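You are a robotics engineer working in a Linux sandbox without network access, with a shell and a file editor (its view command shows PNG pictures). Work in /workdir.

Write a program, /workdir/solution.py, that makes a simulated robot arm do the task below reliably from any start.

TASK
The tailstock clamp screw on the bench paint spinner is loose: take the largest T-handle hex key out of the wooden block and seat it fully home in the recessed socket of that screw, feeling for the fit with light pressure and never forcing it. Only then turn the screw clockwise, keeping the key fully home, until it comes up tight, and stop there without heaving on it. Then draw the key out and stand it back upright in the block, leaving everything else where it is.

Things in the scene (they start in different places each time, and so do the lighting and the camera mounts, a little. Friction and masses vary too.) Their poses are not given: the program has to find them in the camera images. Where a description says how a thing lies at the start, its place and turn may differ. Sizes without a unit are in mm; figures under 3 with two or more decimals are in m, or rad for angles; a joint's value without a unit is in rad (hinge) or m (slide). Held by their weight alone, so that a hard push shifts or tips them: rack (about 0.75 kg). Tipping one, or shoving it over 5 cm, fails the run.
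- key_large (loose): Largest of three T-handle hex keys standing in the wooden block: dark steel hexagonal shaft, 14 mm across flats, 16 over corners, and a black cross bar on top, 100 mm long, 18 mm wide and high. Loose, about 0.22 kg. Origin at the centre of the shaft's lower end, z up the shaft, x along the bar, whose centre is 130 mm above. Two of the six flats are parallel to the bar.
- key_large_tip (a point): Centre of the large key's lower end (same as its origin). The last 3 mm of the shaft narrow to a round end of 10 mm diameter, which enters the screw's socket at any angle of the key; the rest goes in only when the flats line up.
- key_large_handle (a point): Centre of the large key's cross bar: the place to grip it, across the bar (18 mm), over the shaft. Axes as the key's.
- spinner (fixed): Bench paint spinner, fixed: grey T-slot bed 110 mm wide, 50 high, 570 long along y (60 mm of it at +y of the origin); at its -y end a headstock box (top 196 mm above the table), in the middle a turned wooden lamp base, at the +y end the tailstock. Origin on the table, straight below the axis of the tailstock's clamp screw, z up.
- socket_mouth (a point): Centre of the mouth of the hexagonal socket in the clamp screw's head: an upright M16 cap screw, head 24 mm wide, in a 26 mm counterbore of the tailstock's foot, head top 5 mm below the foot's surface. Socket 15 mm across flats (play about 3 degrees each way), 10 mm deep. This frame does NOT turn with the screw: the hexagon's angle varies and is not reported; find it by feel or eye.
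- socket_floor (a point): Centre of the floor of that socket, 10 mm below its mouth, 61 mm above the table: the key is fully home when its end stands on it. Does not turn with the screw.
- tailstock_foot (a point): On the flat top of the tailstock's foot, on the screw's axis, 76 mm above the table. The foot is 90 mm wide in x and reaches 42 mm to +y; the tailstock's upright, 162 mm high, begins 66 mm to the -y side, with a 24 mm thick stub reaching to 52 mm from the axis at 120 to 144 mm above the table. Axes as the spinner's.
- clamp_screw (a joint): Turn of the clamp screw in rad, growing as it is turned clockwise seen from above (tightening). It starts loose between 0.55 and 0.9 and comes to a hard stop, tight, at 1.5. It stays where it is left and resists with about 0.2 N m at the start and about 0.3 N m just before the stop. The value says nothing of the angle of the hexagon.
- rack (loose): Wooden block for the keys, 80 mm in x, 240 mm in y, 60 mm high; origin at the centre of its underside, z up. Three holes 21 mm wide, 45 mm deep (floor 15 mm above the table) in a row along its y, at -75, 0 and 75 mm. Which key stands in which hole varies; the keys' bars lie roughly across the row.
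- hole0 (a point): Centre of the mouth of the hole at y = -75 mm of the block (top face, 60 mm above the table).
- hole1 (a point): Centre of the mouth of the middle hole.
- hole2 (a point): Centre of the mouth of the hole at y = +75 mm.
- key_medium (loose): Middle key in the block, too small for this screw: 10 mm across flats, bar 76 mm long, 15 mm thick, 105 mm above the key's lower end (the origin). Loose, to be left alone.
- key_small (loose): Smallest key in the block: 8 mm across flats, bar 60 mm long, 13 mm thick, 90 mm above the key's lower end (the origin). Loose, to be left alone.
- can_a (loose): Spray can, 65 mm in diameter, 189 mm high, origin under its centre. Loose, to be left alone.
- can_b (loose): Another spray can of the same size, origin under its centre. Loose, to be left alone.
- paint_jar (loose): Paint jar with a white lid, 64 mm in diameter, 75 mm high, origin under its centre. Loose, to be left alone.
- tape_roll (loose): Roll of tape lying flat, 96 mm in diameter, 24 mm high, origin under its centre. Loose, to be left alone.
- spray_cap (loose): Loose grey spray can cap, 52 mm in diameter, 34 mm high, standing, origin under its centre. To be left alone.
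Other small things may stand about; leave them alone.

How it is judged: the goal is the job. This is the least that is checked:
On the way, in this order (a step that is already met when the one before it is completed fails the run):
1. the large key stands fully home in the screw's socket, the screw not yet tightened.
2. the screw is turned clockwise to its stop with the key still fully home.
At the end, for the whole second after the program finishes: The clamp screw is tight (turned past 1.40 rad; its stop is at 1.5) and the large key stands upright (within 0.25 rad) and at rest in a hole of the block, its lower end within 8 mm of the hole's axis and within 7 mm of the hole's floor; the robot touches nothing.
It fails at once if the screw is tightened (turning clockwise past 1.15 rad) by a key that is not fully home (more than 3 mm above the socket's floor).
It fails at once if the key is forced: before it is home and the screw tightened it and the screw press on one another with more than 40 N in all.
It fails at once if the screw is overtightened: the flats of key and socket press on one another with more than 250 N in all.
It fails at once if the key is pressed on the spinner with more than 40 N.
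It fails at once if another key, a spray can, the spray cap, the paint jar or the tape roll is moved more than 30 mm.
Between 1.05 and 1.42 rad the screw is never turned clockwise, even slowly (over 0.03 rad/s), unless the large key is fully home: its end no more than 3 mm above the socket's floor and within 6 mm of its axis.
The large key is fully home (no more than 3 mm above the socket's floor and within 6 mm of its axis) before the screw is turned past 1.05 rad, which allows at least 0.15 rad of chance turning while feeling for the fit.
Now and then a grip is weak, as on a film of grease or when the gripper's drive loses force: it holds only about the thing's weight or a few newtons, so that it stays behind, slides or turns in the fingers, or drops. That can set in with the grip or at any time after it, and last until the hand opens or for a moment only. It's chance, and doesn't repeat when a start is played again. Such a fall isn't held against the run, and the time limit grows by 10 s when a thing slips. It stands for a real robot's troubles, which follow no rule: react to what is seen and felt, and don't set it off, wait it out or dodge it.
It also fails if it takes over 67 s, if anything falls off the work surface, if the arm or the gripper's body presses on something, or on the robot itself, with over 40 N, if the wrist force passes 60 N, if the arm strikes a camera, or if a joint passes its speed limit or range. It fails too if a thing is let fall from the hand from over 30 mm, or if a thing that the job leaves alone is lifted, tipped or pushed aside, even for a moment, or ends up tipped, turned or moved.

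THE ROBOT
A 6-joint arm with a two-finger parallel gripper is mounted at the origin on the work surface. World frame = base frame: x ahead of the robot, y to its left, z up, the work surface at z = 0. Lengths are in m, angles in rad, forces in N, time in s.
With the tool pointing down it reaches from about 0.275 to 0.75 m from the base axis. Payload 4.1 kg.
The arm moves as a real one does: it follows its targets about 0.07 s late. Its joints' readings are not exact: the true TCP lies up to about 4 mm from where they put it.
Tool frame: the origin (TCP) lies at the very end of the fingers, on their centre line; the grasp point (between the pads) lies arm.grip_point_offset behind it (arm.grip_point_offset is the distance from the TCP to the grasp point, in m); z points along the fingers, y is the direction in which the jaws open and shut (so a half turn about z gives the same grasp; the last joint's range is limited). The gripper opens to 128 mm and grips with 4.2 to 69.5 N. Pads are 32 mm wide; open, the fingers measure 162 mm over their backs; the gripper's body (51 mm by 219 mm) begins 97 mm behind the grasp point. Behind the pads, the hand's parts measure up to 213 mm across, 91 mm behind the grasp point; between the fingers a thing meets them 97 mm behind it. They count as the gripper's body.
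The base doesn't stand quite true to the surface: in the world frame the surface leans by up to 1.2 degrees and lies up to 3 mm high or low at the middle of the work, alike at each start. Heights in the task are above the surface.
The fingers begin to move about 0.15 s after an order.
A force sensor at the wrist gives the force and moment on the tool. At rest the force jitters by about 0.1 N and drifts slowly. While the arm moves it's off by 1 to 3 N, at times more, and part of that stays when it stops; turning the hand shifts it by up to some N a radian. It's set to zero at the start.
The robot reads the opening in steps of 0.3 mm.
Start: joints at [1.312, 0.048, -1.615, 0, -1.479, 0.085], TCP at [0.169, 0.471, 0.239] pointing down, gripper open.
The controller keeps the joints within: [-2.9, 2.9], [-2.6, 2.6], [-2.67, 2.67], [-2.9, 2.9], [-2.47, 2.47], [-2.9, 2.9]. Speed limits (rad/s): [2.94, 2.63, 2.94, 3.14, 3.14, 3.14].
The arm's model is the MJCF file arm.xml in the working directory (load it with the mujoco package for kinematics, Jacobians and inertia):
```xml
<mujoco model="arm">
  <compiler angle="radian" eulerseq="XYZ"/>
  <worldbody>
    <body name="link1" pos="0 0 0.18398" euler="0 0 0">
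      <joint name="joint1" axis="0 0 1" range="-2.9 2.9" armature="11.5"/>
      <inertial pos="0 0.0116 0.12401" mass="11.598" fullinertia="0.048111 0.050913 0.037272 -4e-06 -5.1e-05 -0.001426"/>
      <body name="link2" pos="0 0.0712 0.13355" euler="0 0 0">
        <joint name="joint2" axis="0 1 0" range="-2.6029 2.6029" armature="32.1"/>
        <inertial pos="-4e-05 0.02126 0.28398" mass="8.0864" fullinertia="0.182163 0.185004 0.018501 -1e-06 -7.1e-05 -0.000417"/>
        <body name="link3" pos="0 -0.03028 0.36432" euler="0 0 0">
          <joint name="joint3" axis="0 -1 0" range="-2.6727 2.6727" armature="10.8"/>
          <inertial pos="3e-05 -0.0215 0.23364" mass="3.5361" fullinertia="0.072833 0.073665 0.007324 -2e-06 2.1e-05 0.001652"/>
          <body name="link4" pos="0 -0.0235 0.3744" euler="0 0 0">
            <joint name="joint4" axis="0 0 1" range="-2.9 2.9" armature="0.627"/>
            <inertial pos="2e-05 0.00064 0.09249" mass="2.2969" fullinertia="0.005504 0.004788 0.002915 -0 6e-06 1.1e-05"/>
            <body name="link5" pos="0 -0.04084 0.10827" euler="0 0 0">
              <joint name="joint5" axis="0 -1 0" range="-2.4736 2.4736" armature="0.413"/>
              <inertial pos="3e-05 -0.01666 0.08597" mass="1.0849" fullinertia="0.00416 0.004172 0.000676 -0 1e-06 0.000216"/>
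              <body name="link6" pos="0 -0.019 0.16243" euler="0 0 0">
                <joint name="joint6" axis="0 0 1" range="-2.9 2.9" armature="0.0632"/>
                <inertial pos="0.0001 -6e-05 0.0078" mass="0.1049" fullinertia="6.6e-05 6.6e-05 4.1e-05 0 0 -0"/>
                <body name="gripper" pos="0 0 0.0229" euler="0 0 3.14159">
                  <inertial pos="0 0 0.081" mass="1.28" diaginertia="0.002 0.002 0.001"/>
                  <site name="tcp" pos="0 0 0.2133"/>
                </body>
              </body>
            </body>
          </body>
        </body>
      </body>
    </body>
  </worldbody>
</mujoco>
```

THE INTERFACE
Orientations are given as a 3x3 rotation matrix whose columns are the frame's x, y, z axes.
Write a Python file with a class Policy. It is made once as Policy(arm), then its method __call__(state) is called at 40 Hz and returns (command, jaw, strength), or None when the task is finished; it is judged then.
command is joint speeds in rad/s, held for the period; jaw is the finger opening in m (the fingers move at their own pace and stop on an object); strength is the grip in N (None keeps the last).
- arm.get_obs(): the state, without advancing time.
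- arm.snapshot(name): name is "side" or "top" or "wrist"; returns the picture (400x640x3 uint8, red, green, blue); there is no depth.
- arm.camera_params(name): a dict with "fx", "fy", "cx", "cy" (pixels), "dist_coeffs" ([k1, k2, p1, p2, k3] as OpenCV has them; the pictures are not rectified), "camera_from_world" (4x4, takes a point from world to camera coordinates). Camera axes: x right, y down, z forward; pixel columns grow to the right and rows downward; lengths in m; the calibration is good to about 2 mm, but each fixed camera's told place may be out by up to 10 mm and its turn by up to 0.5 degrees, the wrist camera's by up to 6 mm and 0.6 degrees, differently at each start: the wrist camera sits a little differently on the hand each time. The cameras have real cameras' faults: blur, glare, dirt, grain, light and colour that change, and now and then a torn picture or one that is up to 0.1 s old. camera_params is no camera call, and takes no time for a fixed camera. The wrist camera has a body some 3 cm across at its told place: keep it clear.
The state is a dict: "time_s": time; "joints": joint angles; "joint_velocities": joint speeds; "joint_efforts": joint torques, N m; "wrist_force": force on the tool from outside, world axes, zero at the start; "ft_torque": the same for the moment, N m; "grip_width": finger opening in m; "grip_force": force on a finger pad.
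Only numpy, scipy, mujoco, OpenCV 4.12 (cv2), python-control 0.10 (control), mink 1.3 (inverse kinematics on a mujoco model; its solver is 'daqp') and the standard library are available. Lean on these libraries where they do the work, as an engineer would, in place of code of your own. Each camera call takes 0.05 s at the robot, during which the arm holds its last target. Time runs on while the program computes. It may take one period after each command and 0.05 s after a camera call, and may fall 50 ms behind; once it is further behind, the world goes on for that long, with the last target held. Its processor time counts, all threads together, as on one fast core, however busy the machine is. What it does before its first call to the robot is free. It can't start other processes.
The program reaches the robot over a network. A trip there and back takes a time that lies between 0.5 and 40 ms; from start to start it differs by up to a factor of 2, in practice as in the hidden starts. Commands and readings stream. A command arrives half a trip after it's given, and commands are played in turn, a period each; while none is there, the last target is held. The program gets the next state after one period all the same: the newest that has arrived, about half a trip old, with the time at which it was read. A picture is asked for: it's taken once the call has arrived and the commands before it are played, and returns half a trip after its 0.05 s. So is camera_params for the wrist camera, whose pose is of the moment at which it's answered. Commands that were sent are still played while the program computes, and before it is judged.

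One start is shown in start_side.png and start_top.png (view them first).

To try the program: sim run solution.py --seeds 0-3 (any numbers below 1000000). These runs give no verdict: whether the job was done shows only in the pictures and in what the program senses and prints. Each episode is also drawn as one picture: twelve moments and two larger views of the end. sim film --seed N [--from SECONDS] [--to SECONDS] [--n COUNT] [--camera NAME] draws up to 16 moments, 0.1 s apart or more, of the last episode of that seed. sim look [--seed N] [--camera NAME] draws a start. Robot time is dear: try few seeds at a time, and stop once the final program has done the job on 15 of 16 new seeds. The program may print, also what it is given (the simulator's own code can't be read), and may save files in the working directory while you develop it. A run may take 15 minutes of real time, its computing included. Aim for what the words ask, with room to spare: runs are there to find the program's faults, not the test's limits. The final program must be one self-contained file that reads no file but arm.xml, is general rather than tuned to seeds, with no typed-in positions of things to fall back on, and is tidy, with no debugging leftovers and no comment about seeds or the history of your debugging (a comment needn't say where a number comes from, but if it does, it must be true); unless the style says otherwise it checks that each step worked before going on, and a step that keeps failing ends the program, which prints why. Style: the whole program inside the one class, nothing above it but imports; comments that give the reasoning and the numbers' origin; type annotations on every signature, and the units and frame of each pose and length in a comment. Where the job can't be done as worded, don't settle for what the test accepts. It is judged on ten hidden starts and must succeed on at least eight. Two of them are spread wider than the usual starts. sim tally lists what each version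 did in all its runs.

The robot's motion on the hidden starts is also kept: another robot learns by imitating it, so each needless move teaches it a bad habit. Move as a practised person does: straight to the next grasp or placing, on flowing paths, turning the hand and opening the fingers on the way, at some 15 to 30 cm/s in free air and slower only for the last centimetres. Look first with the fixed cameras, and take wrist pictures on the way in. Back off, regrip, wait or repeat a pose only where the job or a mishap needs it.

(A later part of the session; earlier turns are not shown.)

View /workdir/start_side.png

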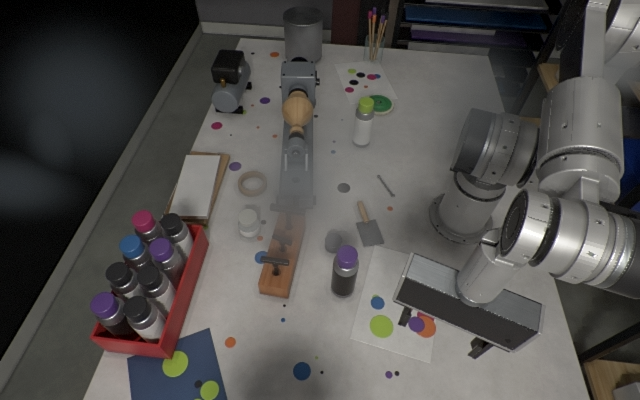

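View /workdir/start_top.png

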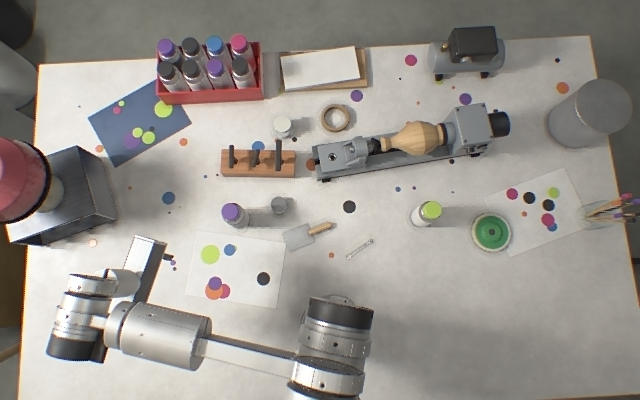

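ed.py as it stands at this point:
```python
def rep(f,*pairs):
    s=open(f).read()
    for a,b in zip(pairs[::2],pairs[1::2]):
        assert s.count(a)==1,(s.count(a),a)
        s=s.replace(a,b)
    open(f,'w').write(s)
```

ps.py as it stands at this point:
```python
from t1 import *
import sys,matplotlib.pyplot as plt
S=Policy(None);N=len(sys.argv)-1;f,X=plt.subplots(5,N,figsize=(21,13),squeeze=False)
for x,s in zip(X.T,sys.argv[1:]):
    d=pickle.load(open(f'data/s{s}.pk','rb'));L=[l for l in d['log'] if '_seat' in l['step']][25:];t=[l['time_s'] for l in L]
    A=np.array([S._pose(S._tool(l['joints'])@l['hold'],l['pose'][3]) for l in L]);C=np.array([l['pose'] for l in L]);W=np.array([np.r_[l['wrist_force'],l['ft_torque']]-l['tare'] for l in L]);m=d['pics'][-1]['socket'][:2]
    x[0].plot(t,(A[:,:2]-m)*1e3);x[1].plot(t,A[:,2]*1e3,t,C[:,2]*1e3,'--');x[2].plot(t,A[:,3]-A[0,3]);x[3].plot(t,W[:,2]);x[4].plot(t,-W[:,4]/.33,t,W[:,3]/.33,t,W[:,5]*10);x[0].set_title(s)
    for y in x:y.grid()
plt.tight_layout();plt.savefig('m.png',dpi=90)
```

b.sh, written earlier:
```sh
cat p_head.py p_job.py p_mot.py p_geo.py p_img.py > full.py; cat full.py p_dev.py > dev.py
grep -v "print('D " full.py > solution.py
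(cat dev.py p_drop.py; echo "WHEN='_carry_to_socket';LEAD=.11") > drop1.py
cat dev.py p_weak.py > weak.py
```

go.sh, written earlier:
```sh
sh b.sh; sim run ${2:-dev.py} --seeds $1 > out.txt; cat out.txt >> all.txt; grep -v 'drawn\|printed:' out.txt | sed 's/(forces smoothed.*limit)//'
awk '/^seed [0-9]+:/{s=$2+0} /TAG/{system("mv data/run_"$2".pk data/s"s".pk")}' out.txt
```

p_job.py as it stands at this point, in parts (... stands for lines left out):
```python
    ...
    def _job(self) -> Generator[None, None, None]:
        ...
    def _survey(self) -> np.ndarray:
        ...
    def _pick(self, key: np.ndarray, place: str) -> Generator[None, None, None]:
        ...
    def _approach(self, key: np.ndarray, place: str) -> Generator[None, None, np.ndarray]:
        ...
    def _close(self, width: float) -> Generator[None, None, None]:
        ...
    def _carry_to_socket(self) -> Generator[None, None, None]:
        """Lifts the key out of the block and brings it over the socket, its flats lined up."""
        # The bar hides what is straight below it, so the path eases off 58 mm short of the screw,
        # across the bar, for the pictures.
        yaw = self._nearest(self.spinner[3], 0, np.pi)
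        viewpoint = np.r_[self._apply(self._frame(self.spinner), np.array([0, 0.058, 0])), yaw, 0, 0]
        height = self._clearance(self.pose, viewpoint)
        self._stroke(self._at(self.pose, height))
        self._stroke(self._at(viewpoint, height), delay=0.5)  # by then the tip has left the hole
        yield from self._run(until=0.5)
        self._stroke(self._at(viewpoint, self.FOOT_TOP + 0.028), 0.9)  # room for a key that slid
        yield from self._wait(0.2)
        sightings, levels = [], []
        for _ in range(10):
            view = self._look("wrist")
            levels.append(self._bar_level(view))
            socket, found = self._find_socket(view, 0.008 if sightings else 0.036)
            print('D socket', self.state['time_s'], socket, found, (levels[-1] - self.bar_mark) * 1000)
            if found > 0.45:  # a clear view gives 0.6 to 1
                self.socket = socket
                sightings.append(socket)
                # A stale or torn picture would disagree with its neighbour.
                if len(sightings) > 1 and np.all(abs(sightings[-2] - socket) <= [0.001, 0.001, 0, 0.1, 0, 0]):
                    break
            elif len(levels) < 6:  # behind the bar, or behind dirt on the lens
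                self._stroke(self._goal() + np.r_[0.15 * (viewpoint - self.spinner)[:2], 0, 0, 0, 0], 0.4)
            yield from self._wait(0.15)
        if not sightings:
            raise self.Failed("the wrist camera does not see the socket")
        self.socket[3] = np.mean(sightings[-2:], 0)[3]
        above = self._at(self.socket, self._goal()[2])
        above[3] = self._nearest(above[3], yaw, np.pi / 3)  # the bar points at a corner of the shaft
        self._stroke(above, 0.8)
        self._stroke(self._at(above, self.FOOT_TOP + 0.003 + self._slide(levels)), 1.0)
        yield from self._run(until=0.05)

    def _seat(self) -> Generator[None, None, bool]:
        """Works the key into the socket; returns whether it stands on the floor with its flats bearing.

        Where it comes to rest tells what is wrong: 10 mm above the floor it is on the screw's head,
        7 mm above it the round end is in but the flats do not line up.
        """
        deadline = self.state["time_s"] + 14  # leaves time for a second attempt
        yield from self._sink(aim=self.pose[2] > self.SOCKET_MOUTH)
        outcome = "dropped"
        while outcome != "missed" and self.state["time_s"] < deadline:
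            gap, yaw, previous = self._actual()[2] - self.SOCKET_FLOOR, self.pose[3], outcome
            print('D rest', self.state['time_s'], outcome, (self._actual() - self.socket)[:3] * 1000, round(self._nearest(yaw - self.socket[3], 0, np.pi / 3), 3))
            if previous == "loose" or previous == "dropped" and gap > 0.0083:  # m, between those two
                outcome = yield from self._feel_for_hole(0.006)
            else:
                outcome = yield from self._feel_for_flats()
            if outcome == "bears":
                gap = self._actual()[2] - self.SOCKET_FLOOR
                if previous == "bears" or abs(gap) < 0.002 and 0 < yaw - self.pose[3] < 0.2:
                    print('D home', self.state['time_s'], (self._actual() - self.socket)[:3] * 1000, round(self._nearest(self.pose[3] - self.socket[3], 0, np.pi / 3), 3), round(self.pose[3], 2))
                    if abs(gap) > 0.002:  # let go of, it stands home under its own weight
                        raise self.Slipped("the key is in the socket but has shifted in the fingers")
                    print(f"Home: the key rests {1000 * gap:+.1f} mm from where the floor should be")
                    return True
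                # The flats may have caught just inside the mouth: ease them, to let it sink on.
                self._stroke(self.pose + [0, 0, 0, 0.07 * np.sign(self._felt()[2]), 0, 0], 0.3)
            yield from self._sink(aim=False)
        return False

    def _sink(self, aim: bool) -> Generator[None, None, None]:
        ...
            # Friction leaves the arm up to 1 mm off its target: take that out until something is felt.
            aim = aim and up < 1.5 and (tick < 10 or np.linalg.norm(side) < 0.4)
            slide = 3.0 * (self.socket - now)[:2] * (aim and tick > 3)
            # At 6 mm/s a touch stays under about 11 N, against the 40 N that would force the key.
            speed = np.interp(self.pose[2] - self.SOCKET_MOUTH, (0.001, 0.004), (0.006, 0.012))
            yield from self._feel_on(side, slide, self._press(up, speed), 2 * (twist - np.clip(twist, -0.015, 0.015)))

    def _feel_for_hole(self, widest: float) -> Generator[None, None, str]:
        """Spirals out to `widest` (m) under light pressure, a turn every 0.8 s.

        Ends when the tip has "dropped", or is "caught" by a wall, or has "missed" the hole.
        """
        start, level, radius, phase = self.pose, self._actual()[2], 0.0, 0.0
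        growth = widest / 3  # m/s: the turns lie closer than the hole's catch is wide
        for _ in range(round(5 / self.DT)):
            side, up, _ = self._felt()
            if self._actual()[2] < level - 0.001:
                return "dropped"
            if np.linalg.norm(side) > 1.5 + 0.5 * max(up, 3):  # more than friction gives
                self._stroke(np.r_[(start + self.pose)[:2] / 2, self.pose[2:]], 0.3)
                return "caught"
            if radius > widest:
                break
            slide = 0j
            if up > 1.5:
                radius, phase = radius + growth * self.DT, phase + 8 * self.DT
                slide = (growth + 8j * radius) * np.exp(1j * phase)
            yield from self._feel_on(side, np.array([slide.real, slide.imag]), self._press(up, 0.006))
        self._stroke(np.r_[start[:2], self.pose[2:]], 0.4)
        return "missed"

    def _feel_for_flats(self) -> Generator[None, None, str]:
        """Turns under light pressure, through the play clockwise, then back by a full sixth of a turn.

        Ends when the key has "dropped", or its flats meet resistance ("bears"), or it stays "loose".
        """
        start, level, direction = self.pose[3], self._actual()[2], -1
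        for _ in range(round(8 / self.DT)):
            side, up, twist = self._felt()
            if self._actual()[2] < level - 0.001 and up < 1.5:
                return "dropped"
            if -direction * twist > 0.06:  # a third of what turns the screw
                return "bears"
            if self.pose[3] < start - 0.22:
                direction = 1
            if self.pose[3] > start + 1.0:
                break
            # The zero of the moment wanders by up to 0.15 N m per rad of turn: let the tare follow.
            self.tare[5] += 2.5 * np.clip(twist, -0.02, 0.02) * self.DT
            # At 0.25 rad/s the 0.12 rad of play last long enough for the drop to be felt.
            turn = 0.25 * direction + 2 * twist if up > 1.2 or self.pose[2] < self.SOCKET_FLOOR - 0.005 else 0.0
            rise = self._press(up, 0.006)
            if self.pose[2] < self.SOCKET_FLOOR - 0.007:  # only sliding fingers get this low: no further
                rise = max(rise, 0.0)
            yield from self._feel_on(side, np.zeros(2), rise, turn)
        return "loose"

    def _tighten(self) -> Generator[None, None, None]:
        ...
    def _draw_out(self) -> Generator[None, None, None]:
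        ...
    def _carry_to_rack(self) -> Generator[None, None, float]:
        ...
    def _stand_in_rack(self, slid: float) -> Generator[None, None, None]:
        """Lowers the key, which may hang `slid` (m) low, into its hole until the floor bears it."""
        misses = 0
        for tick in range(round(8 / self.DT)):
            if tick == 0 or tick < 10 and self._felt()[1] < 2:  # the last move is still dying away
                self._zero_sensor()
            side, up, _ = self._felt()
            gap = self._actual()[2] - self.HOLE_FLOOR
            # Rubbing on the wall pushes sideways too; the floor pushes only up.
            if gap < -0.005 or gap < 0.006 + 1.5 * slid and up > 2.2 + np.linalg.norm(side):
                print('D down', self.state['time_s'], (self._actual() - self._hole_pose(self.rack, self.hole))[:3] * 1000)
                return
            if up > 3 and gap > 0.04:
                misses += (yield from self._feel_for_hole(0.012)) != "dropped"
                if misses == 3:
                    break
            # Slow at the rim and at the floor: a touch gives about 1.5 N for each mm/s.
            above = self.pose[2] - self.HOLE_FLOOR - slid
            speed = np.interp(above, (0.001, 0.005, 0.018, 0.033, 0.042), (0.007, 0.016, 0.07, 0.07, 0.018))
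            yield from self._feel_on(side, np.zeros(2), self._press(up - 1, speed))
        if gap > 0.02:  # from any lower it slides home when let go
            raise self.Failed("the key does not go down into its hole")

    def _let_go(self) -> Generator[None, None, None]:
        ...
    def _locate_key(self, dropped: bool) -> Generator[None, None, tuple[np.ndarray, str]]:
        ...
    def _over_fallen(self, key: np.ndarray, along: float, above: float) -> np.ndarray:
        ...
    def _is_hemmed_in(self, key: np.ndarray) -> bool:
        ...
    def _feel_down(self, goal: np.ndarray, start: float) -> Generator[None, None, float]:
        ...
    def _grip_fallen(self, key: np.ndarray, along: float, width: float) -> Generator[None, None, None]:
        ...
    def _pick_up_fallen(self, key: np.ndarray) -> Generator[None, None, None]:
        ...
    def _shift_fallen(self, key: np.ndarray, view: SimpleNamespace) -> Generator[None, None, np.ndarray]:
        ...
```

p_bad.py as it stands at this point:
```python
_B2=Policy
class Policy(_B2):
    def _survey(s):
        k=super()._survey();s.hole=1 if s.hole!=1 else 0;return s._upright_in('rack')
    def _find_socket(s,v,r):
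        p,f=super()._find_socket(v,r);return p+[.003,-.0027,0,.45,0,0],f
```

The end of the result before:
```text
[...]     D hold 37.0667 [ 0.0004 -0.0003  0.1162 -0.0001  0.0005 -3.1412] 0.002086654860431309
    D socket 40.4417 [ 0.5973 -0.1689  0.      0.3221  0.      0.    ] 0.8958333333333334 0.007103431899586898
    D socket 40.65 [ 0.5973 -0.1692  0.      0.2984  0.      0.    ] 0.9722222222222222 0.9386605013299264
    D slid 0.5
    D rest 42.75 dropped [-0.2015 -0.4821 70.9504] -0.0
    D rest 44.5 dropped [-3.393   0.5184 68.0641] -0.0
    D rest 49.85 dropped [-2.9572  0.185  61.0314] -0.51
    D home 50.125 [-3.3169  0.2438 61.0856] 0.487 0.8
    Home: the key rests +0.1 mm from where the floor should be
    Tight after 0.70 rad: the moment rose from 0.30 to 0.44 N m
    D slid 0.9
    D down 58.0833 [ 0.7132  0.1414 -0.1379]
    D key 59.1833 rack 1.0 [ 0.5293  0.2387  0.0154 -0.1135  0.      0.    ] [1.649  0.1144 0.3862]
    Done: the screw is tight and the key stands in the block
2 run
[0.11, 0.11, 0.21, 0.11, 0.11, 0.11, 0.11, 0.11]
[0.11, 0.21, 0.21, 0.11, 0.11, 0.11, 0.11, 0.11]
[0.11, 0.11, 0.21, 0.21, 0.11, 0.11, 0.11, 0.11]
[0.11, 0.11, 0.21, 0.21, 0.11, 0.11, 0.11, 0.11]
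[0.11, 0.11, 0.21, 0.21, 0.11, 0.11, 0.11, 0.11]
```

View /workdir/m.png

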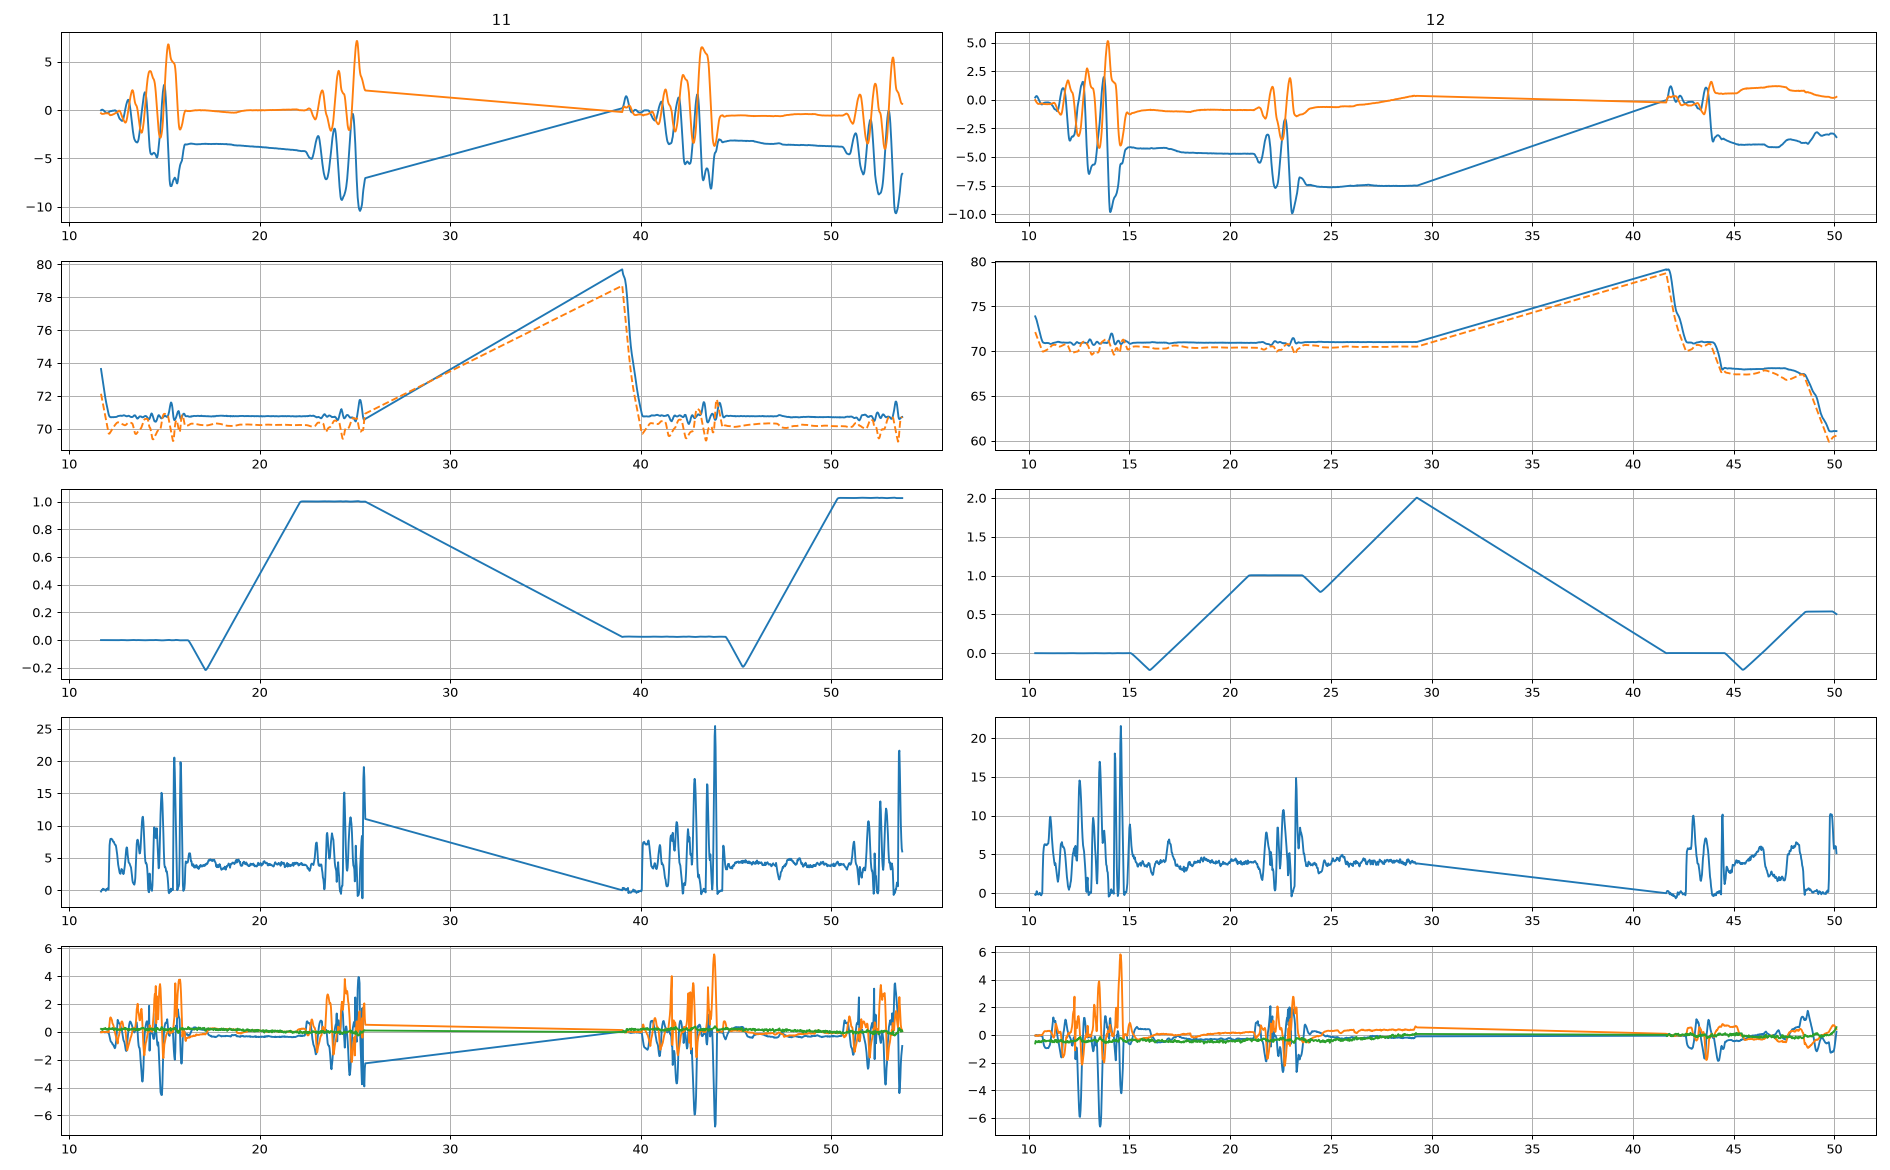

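```bash
cd /workdir; python - <<'E'
from ed import rep
s=open('p_job.py').read()
a=s.index("    def _feel_for_hole");b=s.index("    def _feel_for_flats")
s=s[:a]+'''    def _feel_for_hole(self, pitch: float) -> Generator[None, None, str]:
        """Slides the tip under light pressure along three turns of a spiral, `pitch` (m) apart.

        Ends when the tip has "dropped", or is "caught" by a wall, or has "missed" the hole.
        """
        start, level, phase = self.pose, self._actual()[2], 0.0
        for _ in range(round(10 / self.DT)):
            side, up, _ = self._felt()
            if self._actual()[2] < level - 0.001:
                return "dropped"
            if np.linalg.norm(side) > 1.5 + 0.5 * max(up, 3):  # more than friction gives
                return "caught"
            if phase > 6 * np.pi:
                break
            # Four pitches a second leave the tip time to dip in; it waits whenever it is unsupported.
            rate = min(6.0, 8 * np.pi / np.hypot(1, phase)) * (up > 1.5)  # rad/s
            phase += rate * self.DT
            slide = rate * pitch / (2 * np.pi) * (1 + 1j * phase) * np.exp(1j * phase)  # m/s, bench x + i y
            yield from self._feel_on(np.zeros(2), np.array([slide.real, slide.imag]), self._press(up, 0.006))
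        self._stroke(np.r_[start[:2], self.pose[2:]], 0.8)
        return "missed"

'''+s[b:]
open('p_job.py','w').write(s)
rep('p_job.py',"_feel_for_hole(0.006)","_feel_for_hole(0.0019)  # the taper slides in from about 1.2 mm off","_feel_for_hole(0.012)","_feel_for_hole(0.0035)",
"""        while outcome != "missed" and self.state["time_s"] < deadline:
""","""        for _ in range(10):
            if outcome == "missed" or outcome in ("caught", "loose") and self.state["time_s"] > deadline:
                break
""","+ 14  #","+ 11  #",
"""        # The bar hides what is straight below it, so the path eases off 58 mm short of the screw,
        # across the bar, for the pictures.
""","""        # Bar and fingers hide what is below them, so for the pictures the path eases off short of
        # the screw, with that 52 mm beside the bar and 18 mm towards the camera.
""","        viewpoint = np.r_[self._apply(self._frame(self.spinner), np.array([0, 0.058, 0])), yaw, 0, 0]","        aside = np.array([-0.018 * np.cos(yaw - self.spinner[3]), 0.052, 0])  # m, spinner frame\n        viewpoint = np.r_[self._apply(self._frame(self.spinner), aside), yaw, 0, 0]")
rep('p_bad.py',"    def _survey(s):\n        k=super()._survey();s.hole=1 if s.hole!=1 else 0;return s._upright_in('rack')\n","    def _draw_out(s):\n        raise s.Failed('test over')\n")
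E
sh b.sh; cat dev.py p_bad.py > bad.py; sh go.sh 11,12 bad.py | grep -v 'survey\|TAG'; python ps.py 11 12
```

View /workdir/m.png

```text
seed 11: ran (20.4 s, 0.21 s of it while the program computed)
  peaks : {'wrist_N': 7.75, 'joint_speed': 0.33}
    D key 1.9 rack 0.9722222222222222 [0.413  0.3476 0.0175 0.1959 0.     0.    ] [ 4.0063 -3.4409  2.4945]
    D key 2.1667 rack 0.9722222222222222 [0.4132 0.3472 0.0165 0.1985 0.     0.    ] [ 4.2612 -3.8126  1.4846]
    D hold 3.375 [-0.0012  0.0006  0.117  -0.0003 -0.0018  3.1405] -0.001420237261713414
    D socket 6.3917 [ 0.4337 -0.1742  0.      0.351   0.      0.    ] 0.8611111111111112 -0.19903396176109606
    D socket 6.6 [ 0.4333 -0.1747  0.      0.3443  0.      0.    ] 0.8125 -3.6537490225300386
    D slid -1.9
    D rest 8.7667 dropped [ 0.0465 -0.0729 70.6888] 0.0
    D rest 11.3667 dropped [-2.6367  1.7237 67.7502] 0.0
    D rest 16.6417 dropped [-3.1299  1.7677 60.8566] -0.512
    D home 16.9417 [-3.1475  1.8071 60.9155] 0.471 0.82
    Home: the key rests -0.1 mm from where the floor should be
    Tight after 0.68 rad: the moment rose from 0.31 to 0.44 N m
    Stopped: test over
seed 12: ran (22.07 s, 0.19 s of it while the program computed)
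  peaks : {'wrist_N': 8.0, 'joint_speed': 0.29}
    D key 2.5833 rack 0.9722222222222222 [ 0.5279  0.2384  0.0176 -0.2581  0.      0.    ] [-1.1311 -2.8765  2.6391]
    D key 2.8333 rack 0.9722222222222222 [ 0.5276  0.2386  0.0172 -0.2557  0.      0.    ] [-1.3795 -2.6976  2.1998]
    D hold 4.0417 [-0.001   0.0007  0.1169 -0.0003 -0.0014  3.1403] 0.0011907245298268276
    D socket 6.4667 [ 0.597  -0.1689  0.      0.3339  0.      0.    ] 0.9097222222222222 -1.7218976765596403
    D socket 6.675 [ 0.5973 -0.1695  0.      0.3285  0.      0.    ] 0.8541666666666666 -1.522414234320325
    D slid -1.6
    D rest 8.75 dropped [-0.0374 -0.1937 70.9926] -0.0
    D rest 11.8 caught [-0.2146 -3.4495 71.0585] 0.0
    D rest 17.875 loose [-1.3135 -2.043  71.0792] -0.042
    The key did not go home; putting it back
    Stopped: test over
2 run
```

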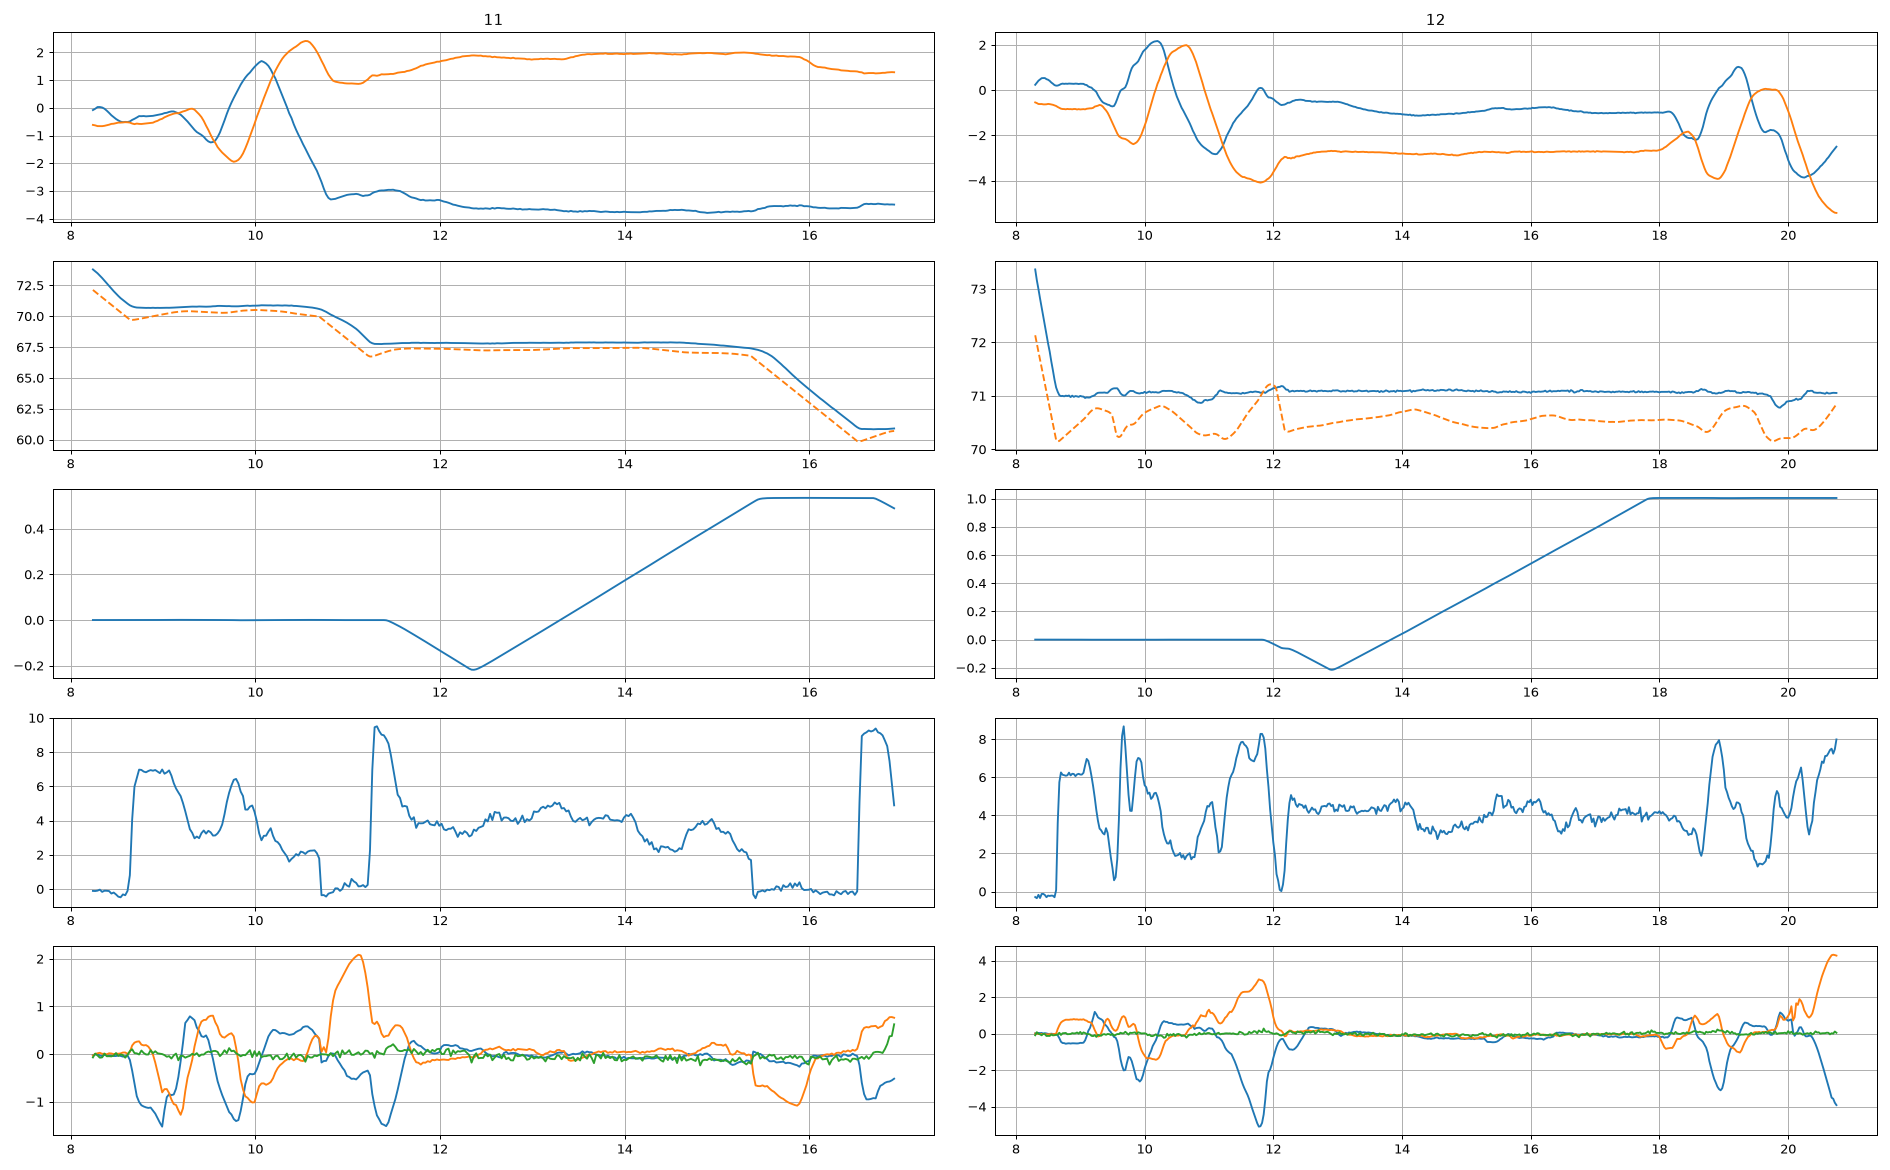

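```bash
cd /workdir; python - <<'E'
s=open('p_job.py').read()
a=s.index("    def _feel_for_hole");b=s.index("    def _feel_for_flats")
s=s[:a]+'''    def _feel_for_hole(self, pitch: float) -> Generator[None, None, str]:
        """Slides the tip under light pressure along three turns of a spiral, `pitch` (m) apart.

        A wall, of socket or counterbore, pushes towards the middle, so from one the tip goes that
        way. Ends when it has "dropped", or is "caught" between close walls, or has "missed".
        """
        start, level, phase = self.pose, self._actual()[2], 0.0
        heading, wall = np.zeros(2), None  # away from the last wall, and where that was (m, bench x and y)
        for _ in range(round(10 / self.DT)):
            side, up, _ = self._felt()
            if self._actual()[2] < level - 0.001:
                return "dropped"
            if np.linalg.norm(side) > 1.5 + 0.5 * max(up, 3) and side @ heading <= 0:  # more than friction gives
                if wall is not None and np.linalg.norm(self.pose[:2] - wall) < 0.008:  # the counterbore allows 11 mm
                    return "caught"
                heading, wall = side / np.linalg.norm(side), self.pose[:2]
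            if phase > 6 * np.pi or wall is not None and np.linalg.norm(self.pose[:2] - wall) > 0.018:
                break
            # Four pitches a second leave the tip time to dip in; it waits whenever it is unsupported.
            if wall is None:
                rate = min(6.0, 8 * np.pi / np.hypot(1, phase)) * (up > 1.5)  # rad/s
                phase += rate * self.DT
                spiral = rate * pitch / (2 * np.pi) * (1 + 1j * phase) * np.exp(1j * phase)
                slide = np.array([spiral.real, spiral.imag])
            else:
                slide = 3 * pitch * heading * (up > 1.5 or side @ heading > 1)
            yield from self._feel_on(np.zeros(2), slide, self._press(up, 0.006))
        self._stroke(np.r_[start[:2], self.pose[2:]], 0.8)
        return "missed"

'''+s[b:]
open('p_job.py','w').write(s)
E
sh b.sh; sed -i 's/0,.45,0,0/0,.15,0,0/' p_bad.py; cat dev.py p_bad.py > bad.py; sh go.sh 12,14 bad.py | grep -v 'survey\|TAG\|D key\|D hold'; python ps.py 12 14
```

View /workdir/m.png

```text
seed 12: ran (20.99 s, 0.23 s of it while the program computed)
  peaks : {'wrist_N': 7.7, 'joint_speed': 0.25}
    D socket 6.5083 [ 0.597  -0.1687  0.      0.0467  0.      0.    ] 0.9027777777777778 -0.9203595201320403
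    D socket 6.7167 [ 0.5973 -0.1694  0.      0.0042  0.      0.    ] 0.9791666666666666 -0.7949765332075296
    D slid -0.9
    D rest 8.7917 dropped [-0.1445 -0.5077 71.0312] -0.0
    The key did not go home; putting it back
    Stopped: test over
seed 14: ran (17.9 s, 0.23 s of it while the program computed)
  peaks : {'wrist_N': 6.9, 'joint_speed': 0.27}
    D socket 6.4667 [ 0.6055 -0.2186  0.     -0.0235  0.      0.    ] 0.9444444444444444 -0.23790316140950624
    D socket 6.6833 [ 0.6058 -0.219   0.     -0.0375  0.      0.    ] 0.9444444444444444 -0.9233453340050388
    D slid -0.6
    D rest 8.7417 dropped [ 0.1678 -0.2056 71.1411] 0.0
    D rest 11.5167 dropped [-2.8461  2.1375 67.9704] 0.0
    D rest 13.0167 dropped [-2.8156  2.7012 61.322 ] -0.067
    D home 13.7917 [-2.9864  2.9908 61.387 ] -0.249 -0.28
    Home: the key rests +0.4 mm from where the floor should be
    Tight after 0.84 rad: the moment rose from 0.31 to 0.42 N m
    Stopped: test over
2 run
```

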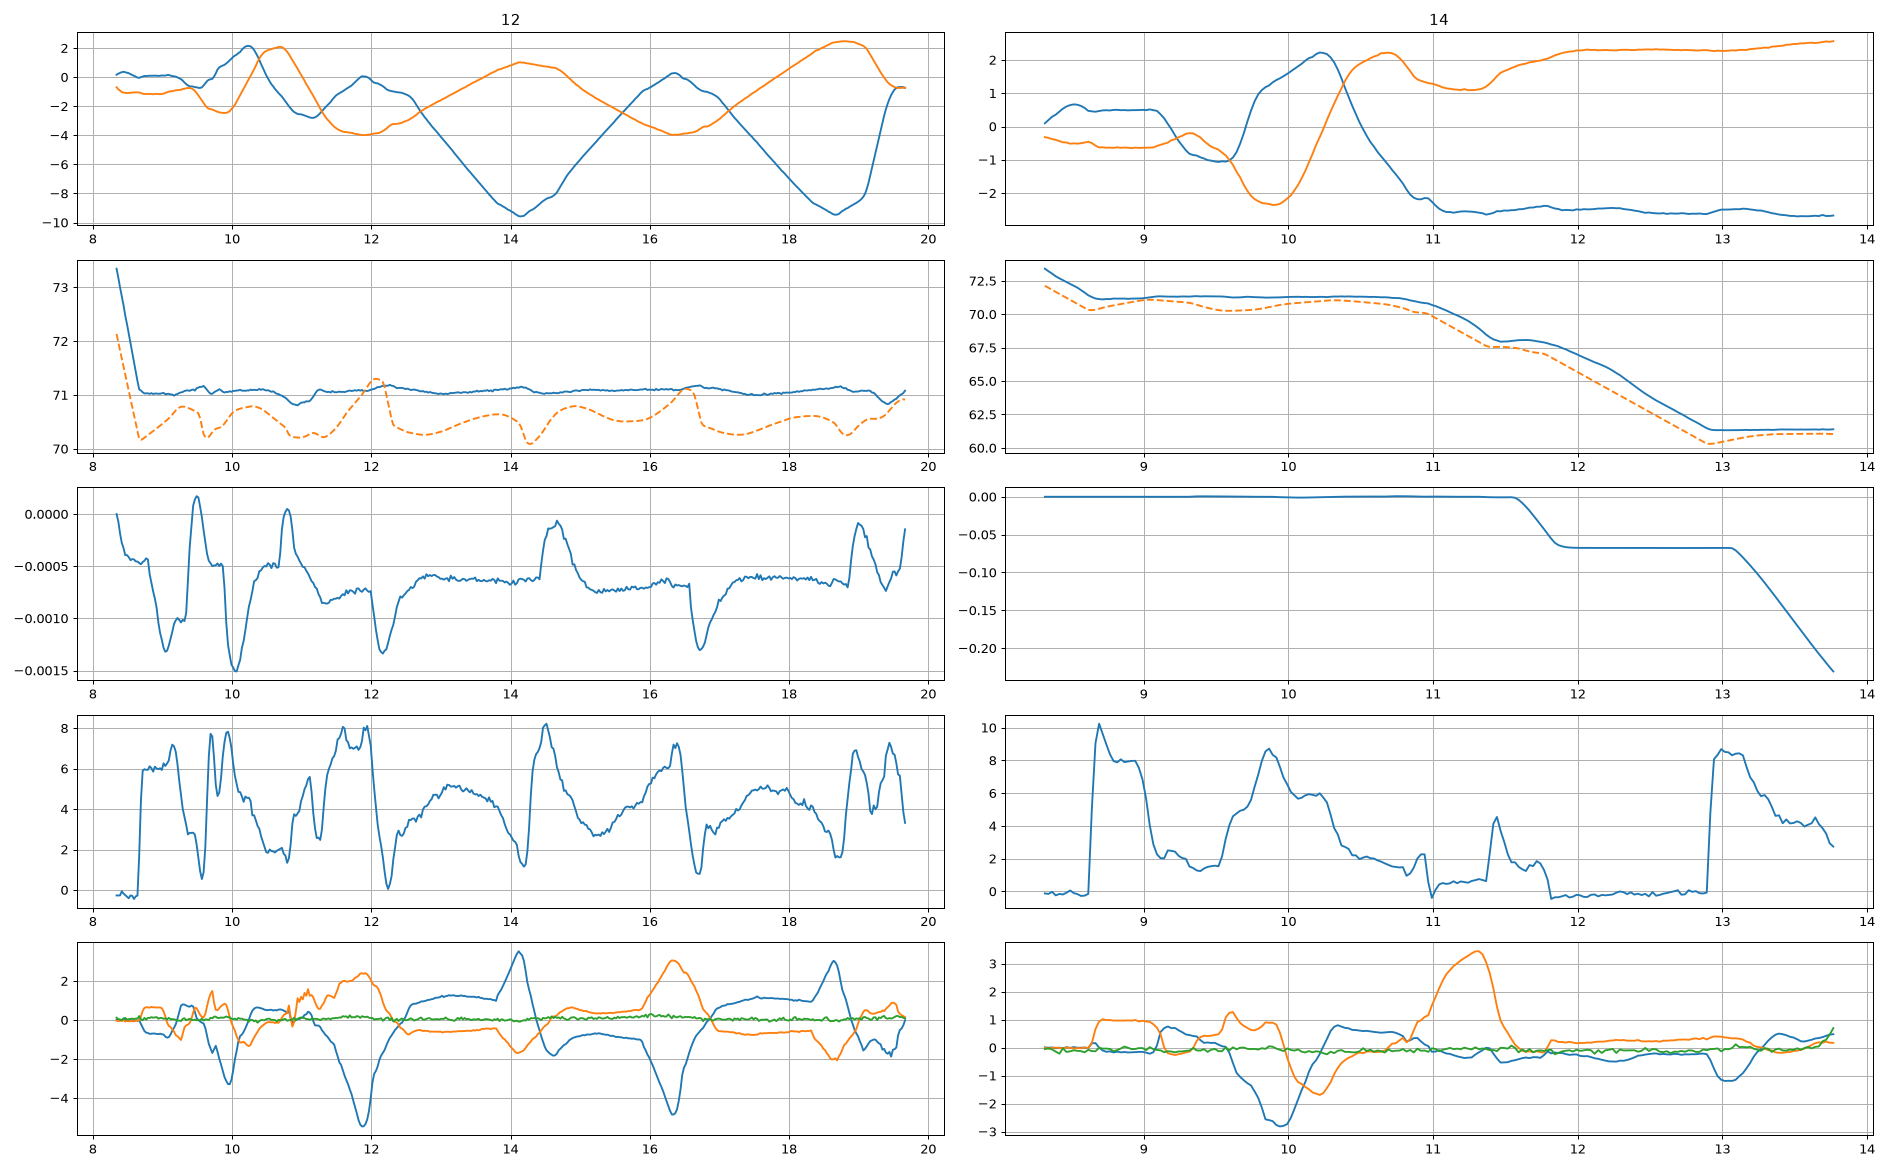

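```bash
cd /workdir; python - <<'E'
s=open('p_job.py').read()
a=s.index("    def _feel_for_hole");b=s.index("    def _feel_for_flats")
s=s[:a]+'''    def _feel_for_hole(self, pitch: float) -> Generator[None, None, str]:
        """Slides the tip under light pressure along a spiral whose turns are `pitch` (m) apart.

        Ends when the tip has "dropped", or is "caught" between walls, or has "missed" the hole.
        """
        start, level, phase = self.pose, self._actual()[2], 0.0
        dodge = np.zeros(2)  # m, bench x and y: how far a wall has pushed the tip off the spiral
        walls: list[np.ndarray] = []  # directions in which walls have pushed
        for _ in range(round(11 / self.DT)):
            side, up, _ = self._felt()
            if self._actual()[2] < level - 0.001:
                return "dropped"
            push = np.linalg.norm(side)
            if push > 1.5 + 0.5 * max(up, 3) and phase < 5 * np.pi:  # more than friction gives
                walls.append(side / push)
                # One wall may be the counterbore's; opposite ones this close mean that the tip is in.
                if min(walls @ walls[-1]) < -0.8:
                    self._stroke(np.r_[start[:2], self.pose[2:]], 0.5)
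                    return "caught"
            if phase > 7 * np.pi:
                break
            # Four pitches a second leave the tip time to dip in; it slows as its support fades.
            phase += min(6.0, 8 * np.pi / np.hypot(1, phase)) * np.interp(up, (1.2, 2.7), (0, 1)) * self.DT
            dodge += (0.003 * side * (1 - 1.2 / max(push, 1.2)) - 1.5 * dodge * (up > 1.2)) * self.DT
            spiral = pitch * phase / (2 * np.pi) * np.array([np.cos(phase), np.sin(phase)])
            slide = (start[:2] + spiral + dodge - self.pose[:2]) / self.DT
            yield from self._feel_on(np.zeros(2), slide, self._press(up, 0.006))
        self._stroke(np.r_[start[:2], self.pose[2:]], 0.8)
        return "missed"

'''+s[b:]
s=s.replace("_feel_for_hole(0.0019)","_feel_for_hole(0.0017)")
open('p_job.py','w').write(s)
E
sh b.sh; cat dev.py p_bad.py > bad.py; sh go.sh 12 bad.py | grep -v 'survey\|TAG\|D key\|D hold'; sed -i 's/p+\[.003,-.0027/p+[-.001,.0038/' bad.py;  sh go.sh 15,16 bad.py | grep -v 'survey\|TAG\|D key\|D hold'
```

```text
seed 12: ran (21.58 s, 0.22 s of it while the program computed)
  peaks : {'wrist_N': 6.06, 'joint_speed': 0.25}
    D socket 6.5167 [ 0.5977 -0.1724  0.      0.036   0.      0.    ] 0.9166666666666666 -0.803024201329044
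    D socket 6.725 [ 0.597  -0.1692  0.      0.05    0.      0.    ] 0.9097222222222222 -2.140496586477279
    D socket 6.925 [ 0.5971 -0.1691  0.      0.0094  0.      0.    ] 0.9861111111111112 -2.558410018810558
    D slid -2.1
    D rest 9.0083 dropped [-0.1473 -0.4983 71.0129] 0.0
    D rest 14.8583 dropped [-2.705   2.9169 67.6061] 0.0
    D rest 16.3583 dropped [-2.8208  2.8183 61.1348] -0.067
    D rest 17.6583 bears [-2.9277  3.1039 61.1033] -0.191
    D home 18.0583 [-2.6486  3.1152 61.1216] -0.28 -0.25
    Home: the key rests +0.1 mm from where the floor should be
    Tight after 0.70 rad: the moment rose from 0.32 to 0.49 N m
    Stopped: test over
1 run
seed 15: ran (19.5 s, 0.22 s of it while the program computed)
  peaks : {'wrist_N': 7.52, 'joint_speed': 0.25}
    D socket 6.0417 [0.4996 0.0075 0.     0.5629 0.     0.    ] 0.7291666666666666 2.0015017002066333
    D socket 6.25 [0.5004 0.0075 0.     0.5738 0.     0.    ] 0.6875 1.065761444473877
    D slid 1.5
    D rest 8.425 dropped [ 0.1234 -0.4397 70.4957] 0.0
    D rest 12.05 dropped [ 0.6883 -3.2188 67.3852] 0.0
    D rest 13.725 dropped [ 0.7602 -3.7484 60.6598] -0.105
    D rest 15.0 bears [ 0.7396 -3.795  60.7112] -0.229
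    D home 15.375 [ 0.8318 -3.7369 60.7227] -0.314 -0.79
    Home: the key rests -0.3 mm from where the floor should be
    Tight after 0.85 rad: the moment rose from 0.29 to 0.44 N m
    Stopped: test over
seed 16: ran (21.09 s, 0.21 s of it while the program computed)
  peaks : {'wrist_N': 7.39, 'joint_speed': 0.26}
    D socket 6.7083 [ 0.4253 -0.2058  0.     -0.2202  0.      0.    ] 0.9791666666666666 -3.7549418708350313
    D socket 6.9167 [ 0.4256 -0.2064  0.     -0.219   0.      0.    ] 0.8680555555555556 -3.5536782738615638
    D slid -3.7
    D rest 9.0667 dropped [ 0.1259 -0.065  70.6578] 0.0
    D rest 12.7917 dropped [ 0.9378 -2.9373 67.3498] 0.0
    D rest 14.4917 dropped [ 1.2597 -3.038  60.832 ] -0.058
    D rest 16.0167 bears [ 1.2872 -3.0259 60.8785] -0.182
    D home 16.3917 [ 1.2498 -2.7847 60.8678] -0.272 -0.49
    Home: the key rests -0.1 mm from where the floor should be
    Tight after 0.99 rad: the moment rose from 0.30 to 0.44 N m
    Stopped: test over
2 run
```

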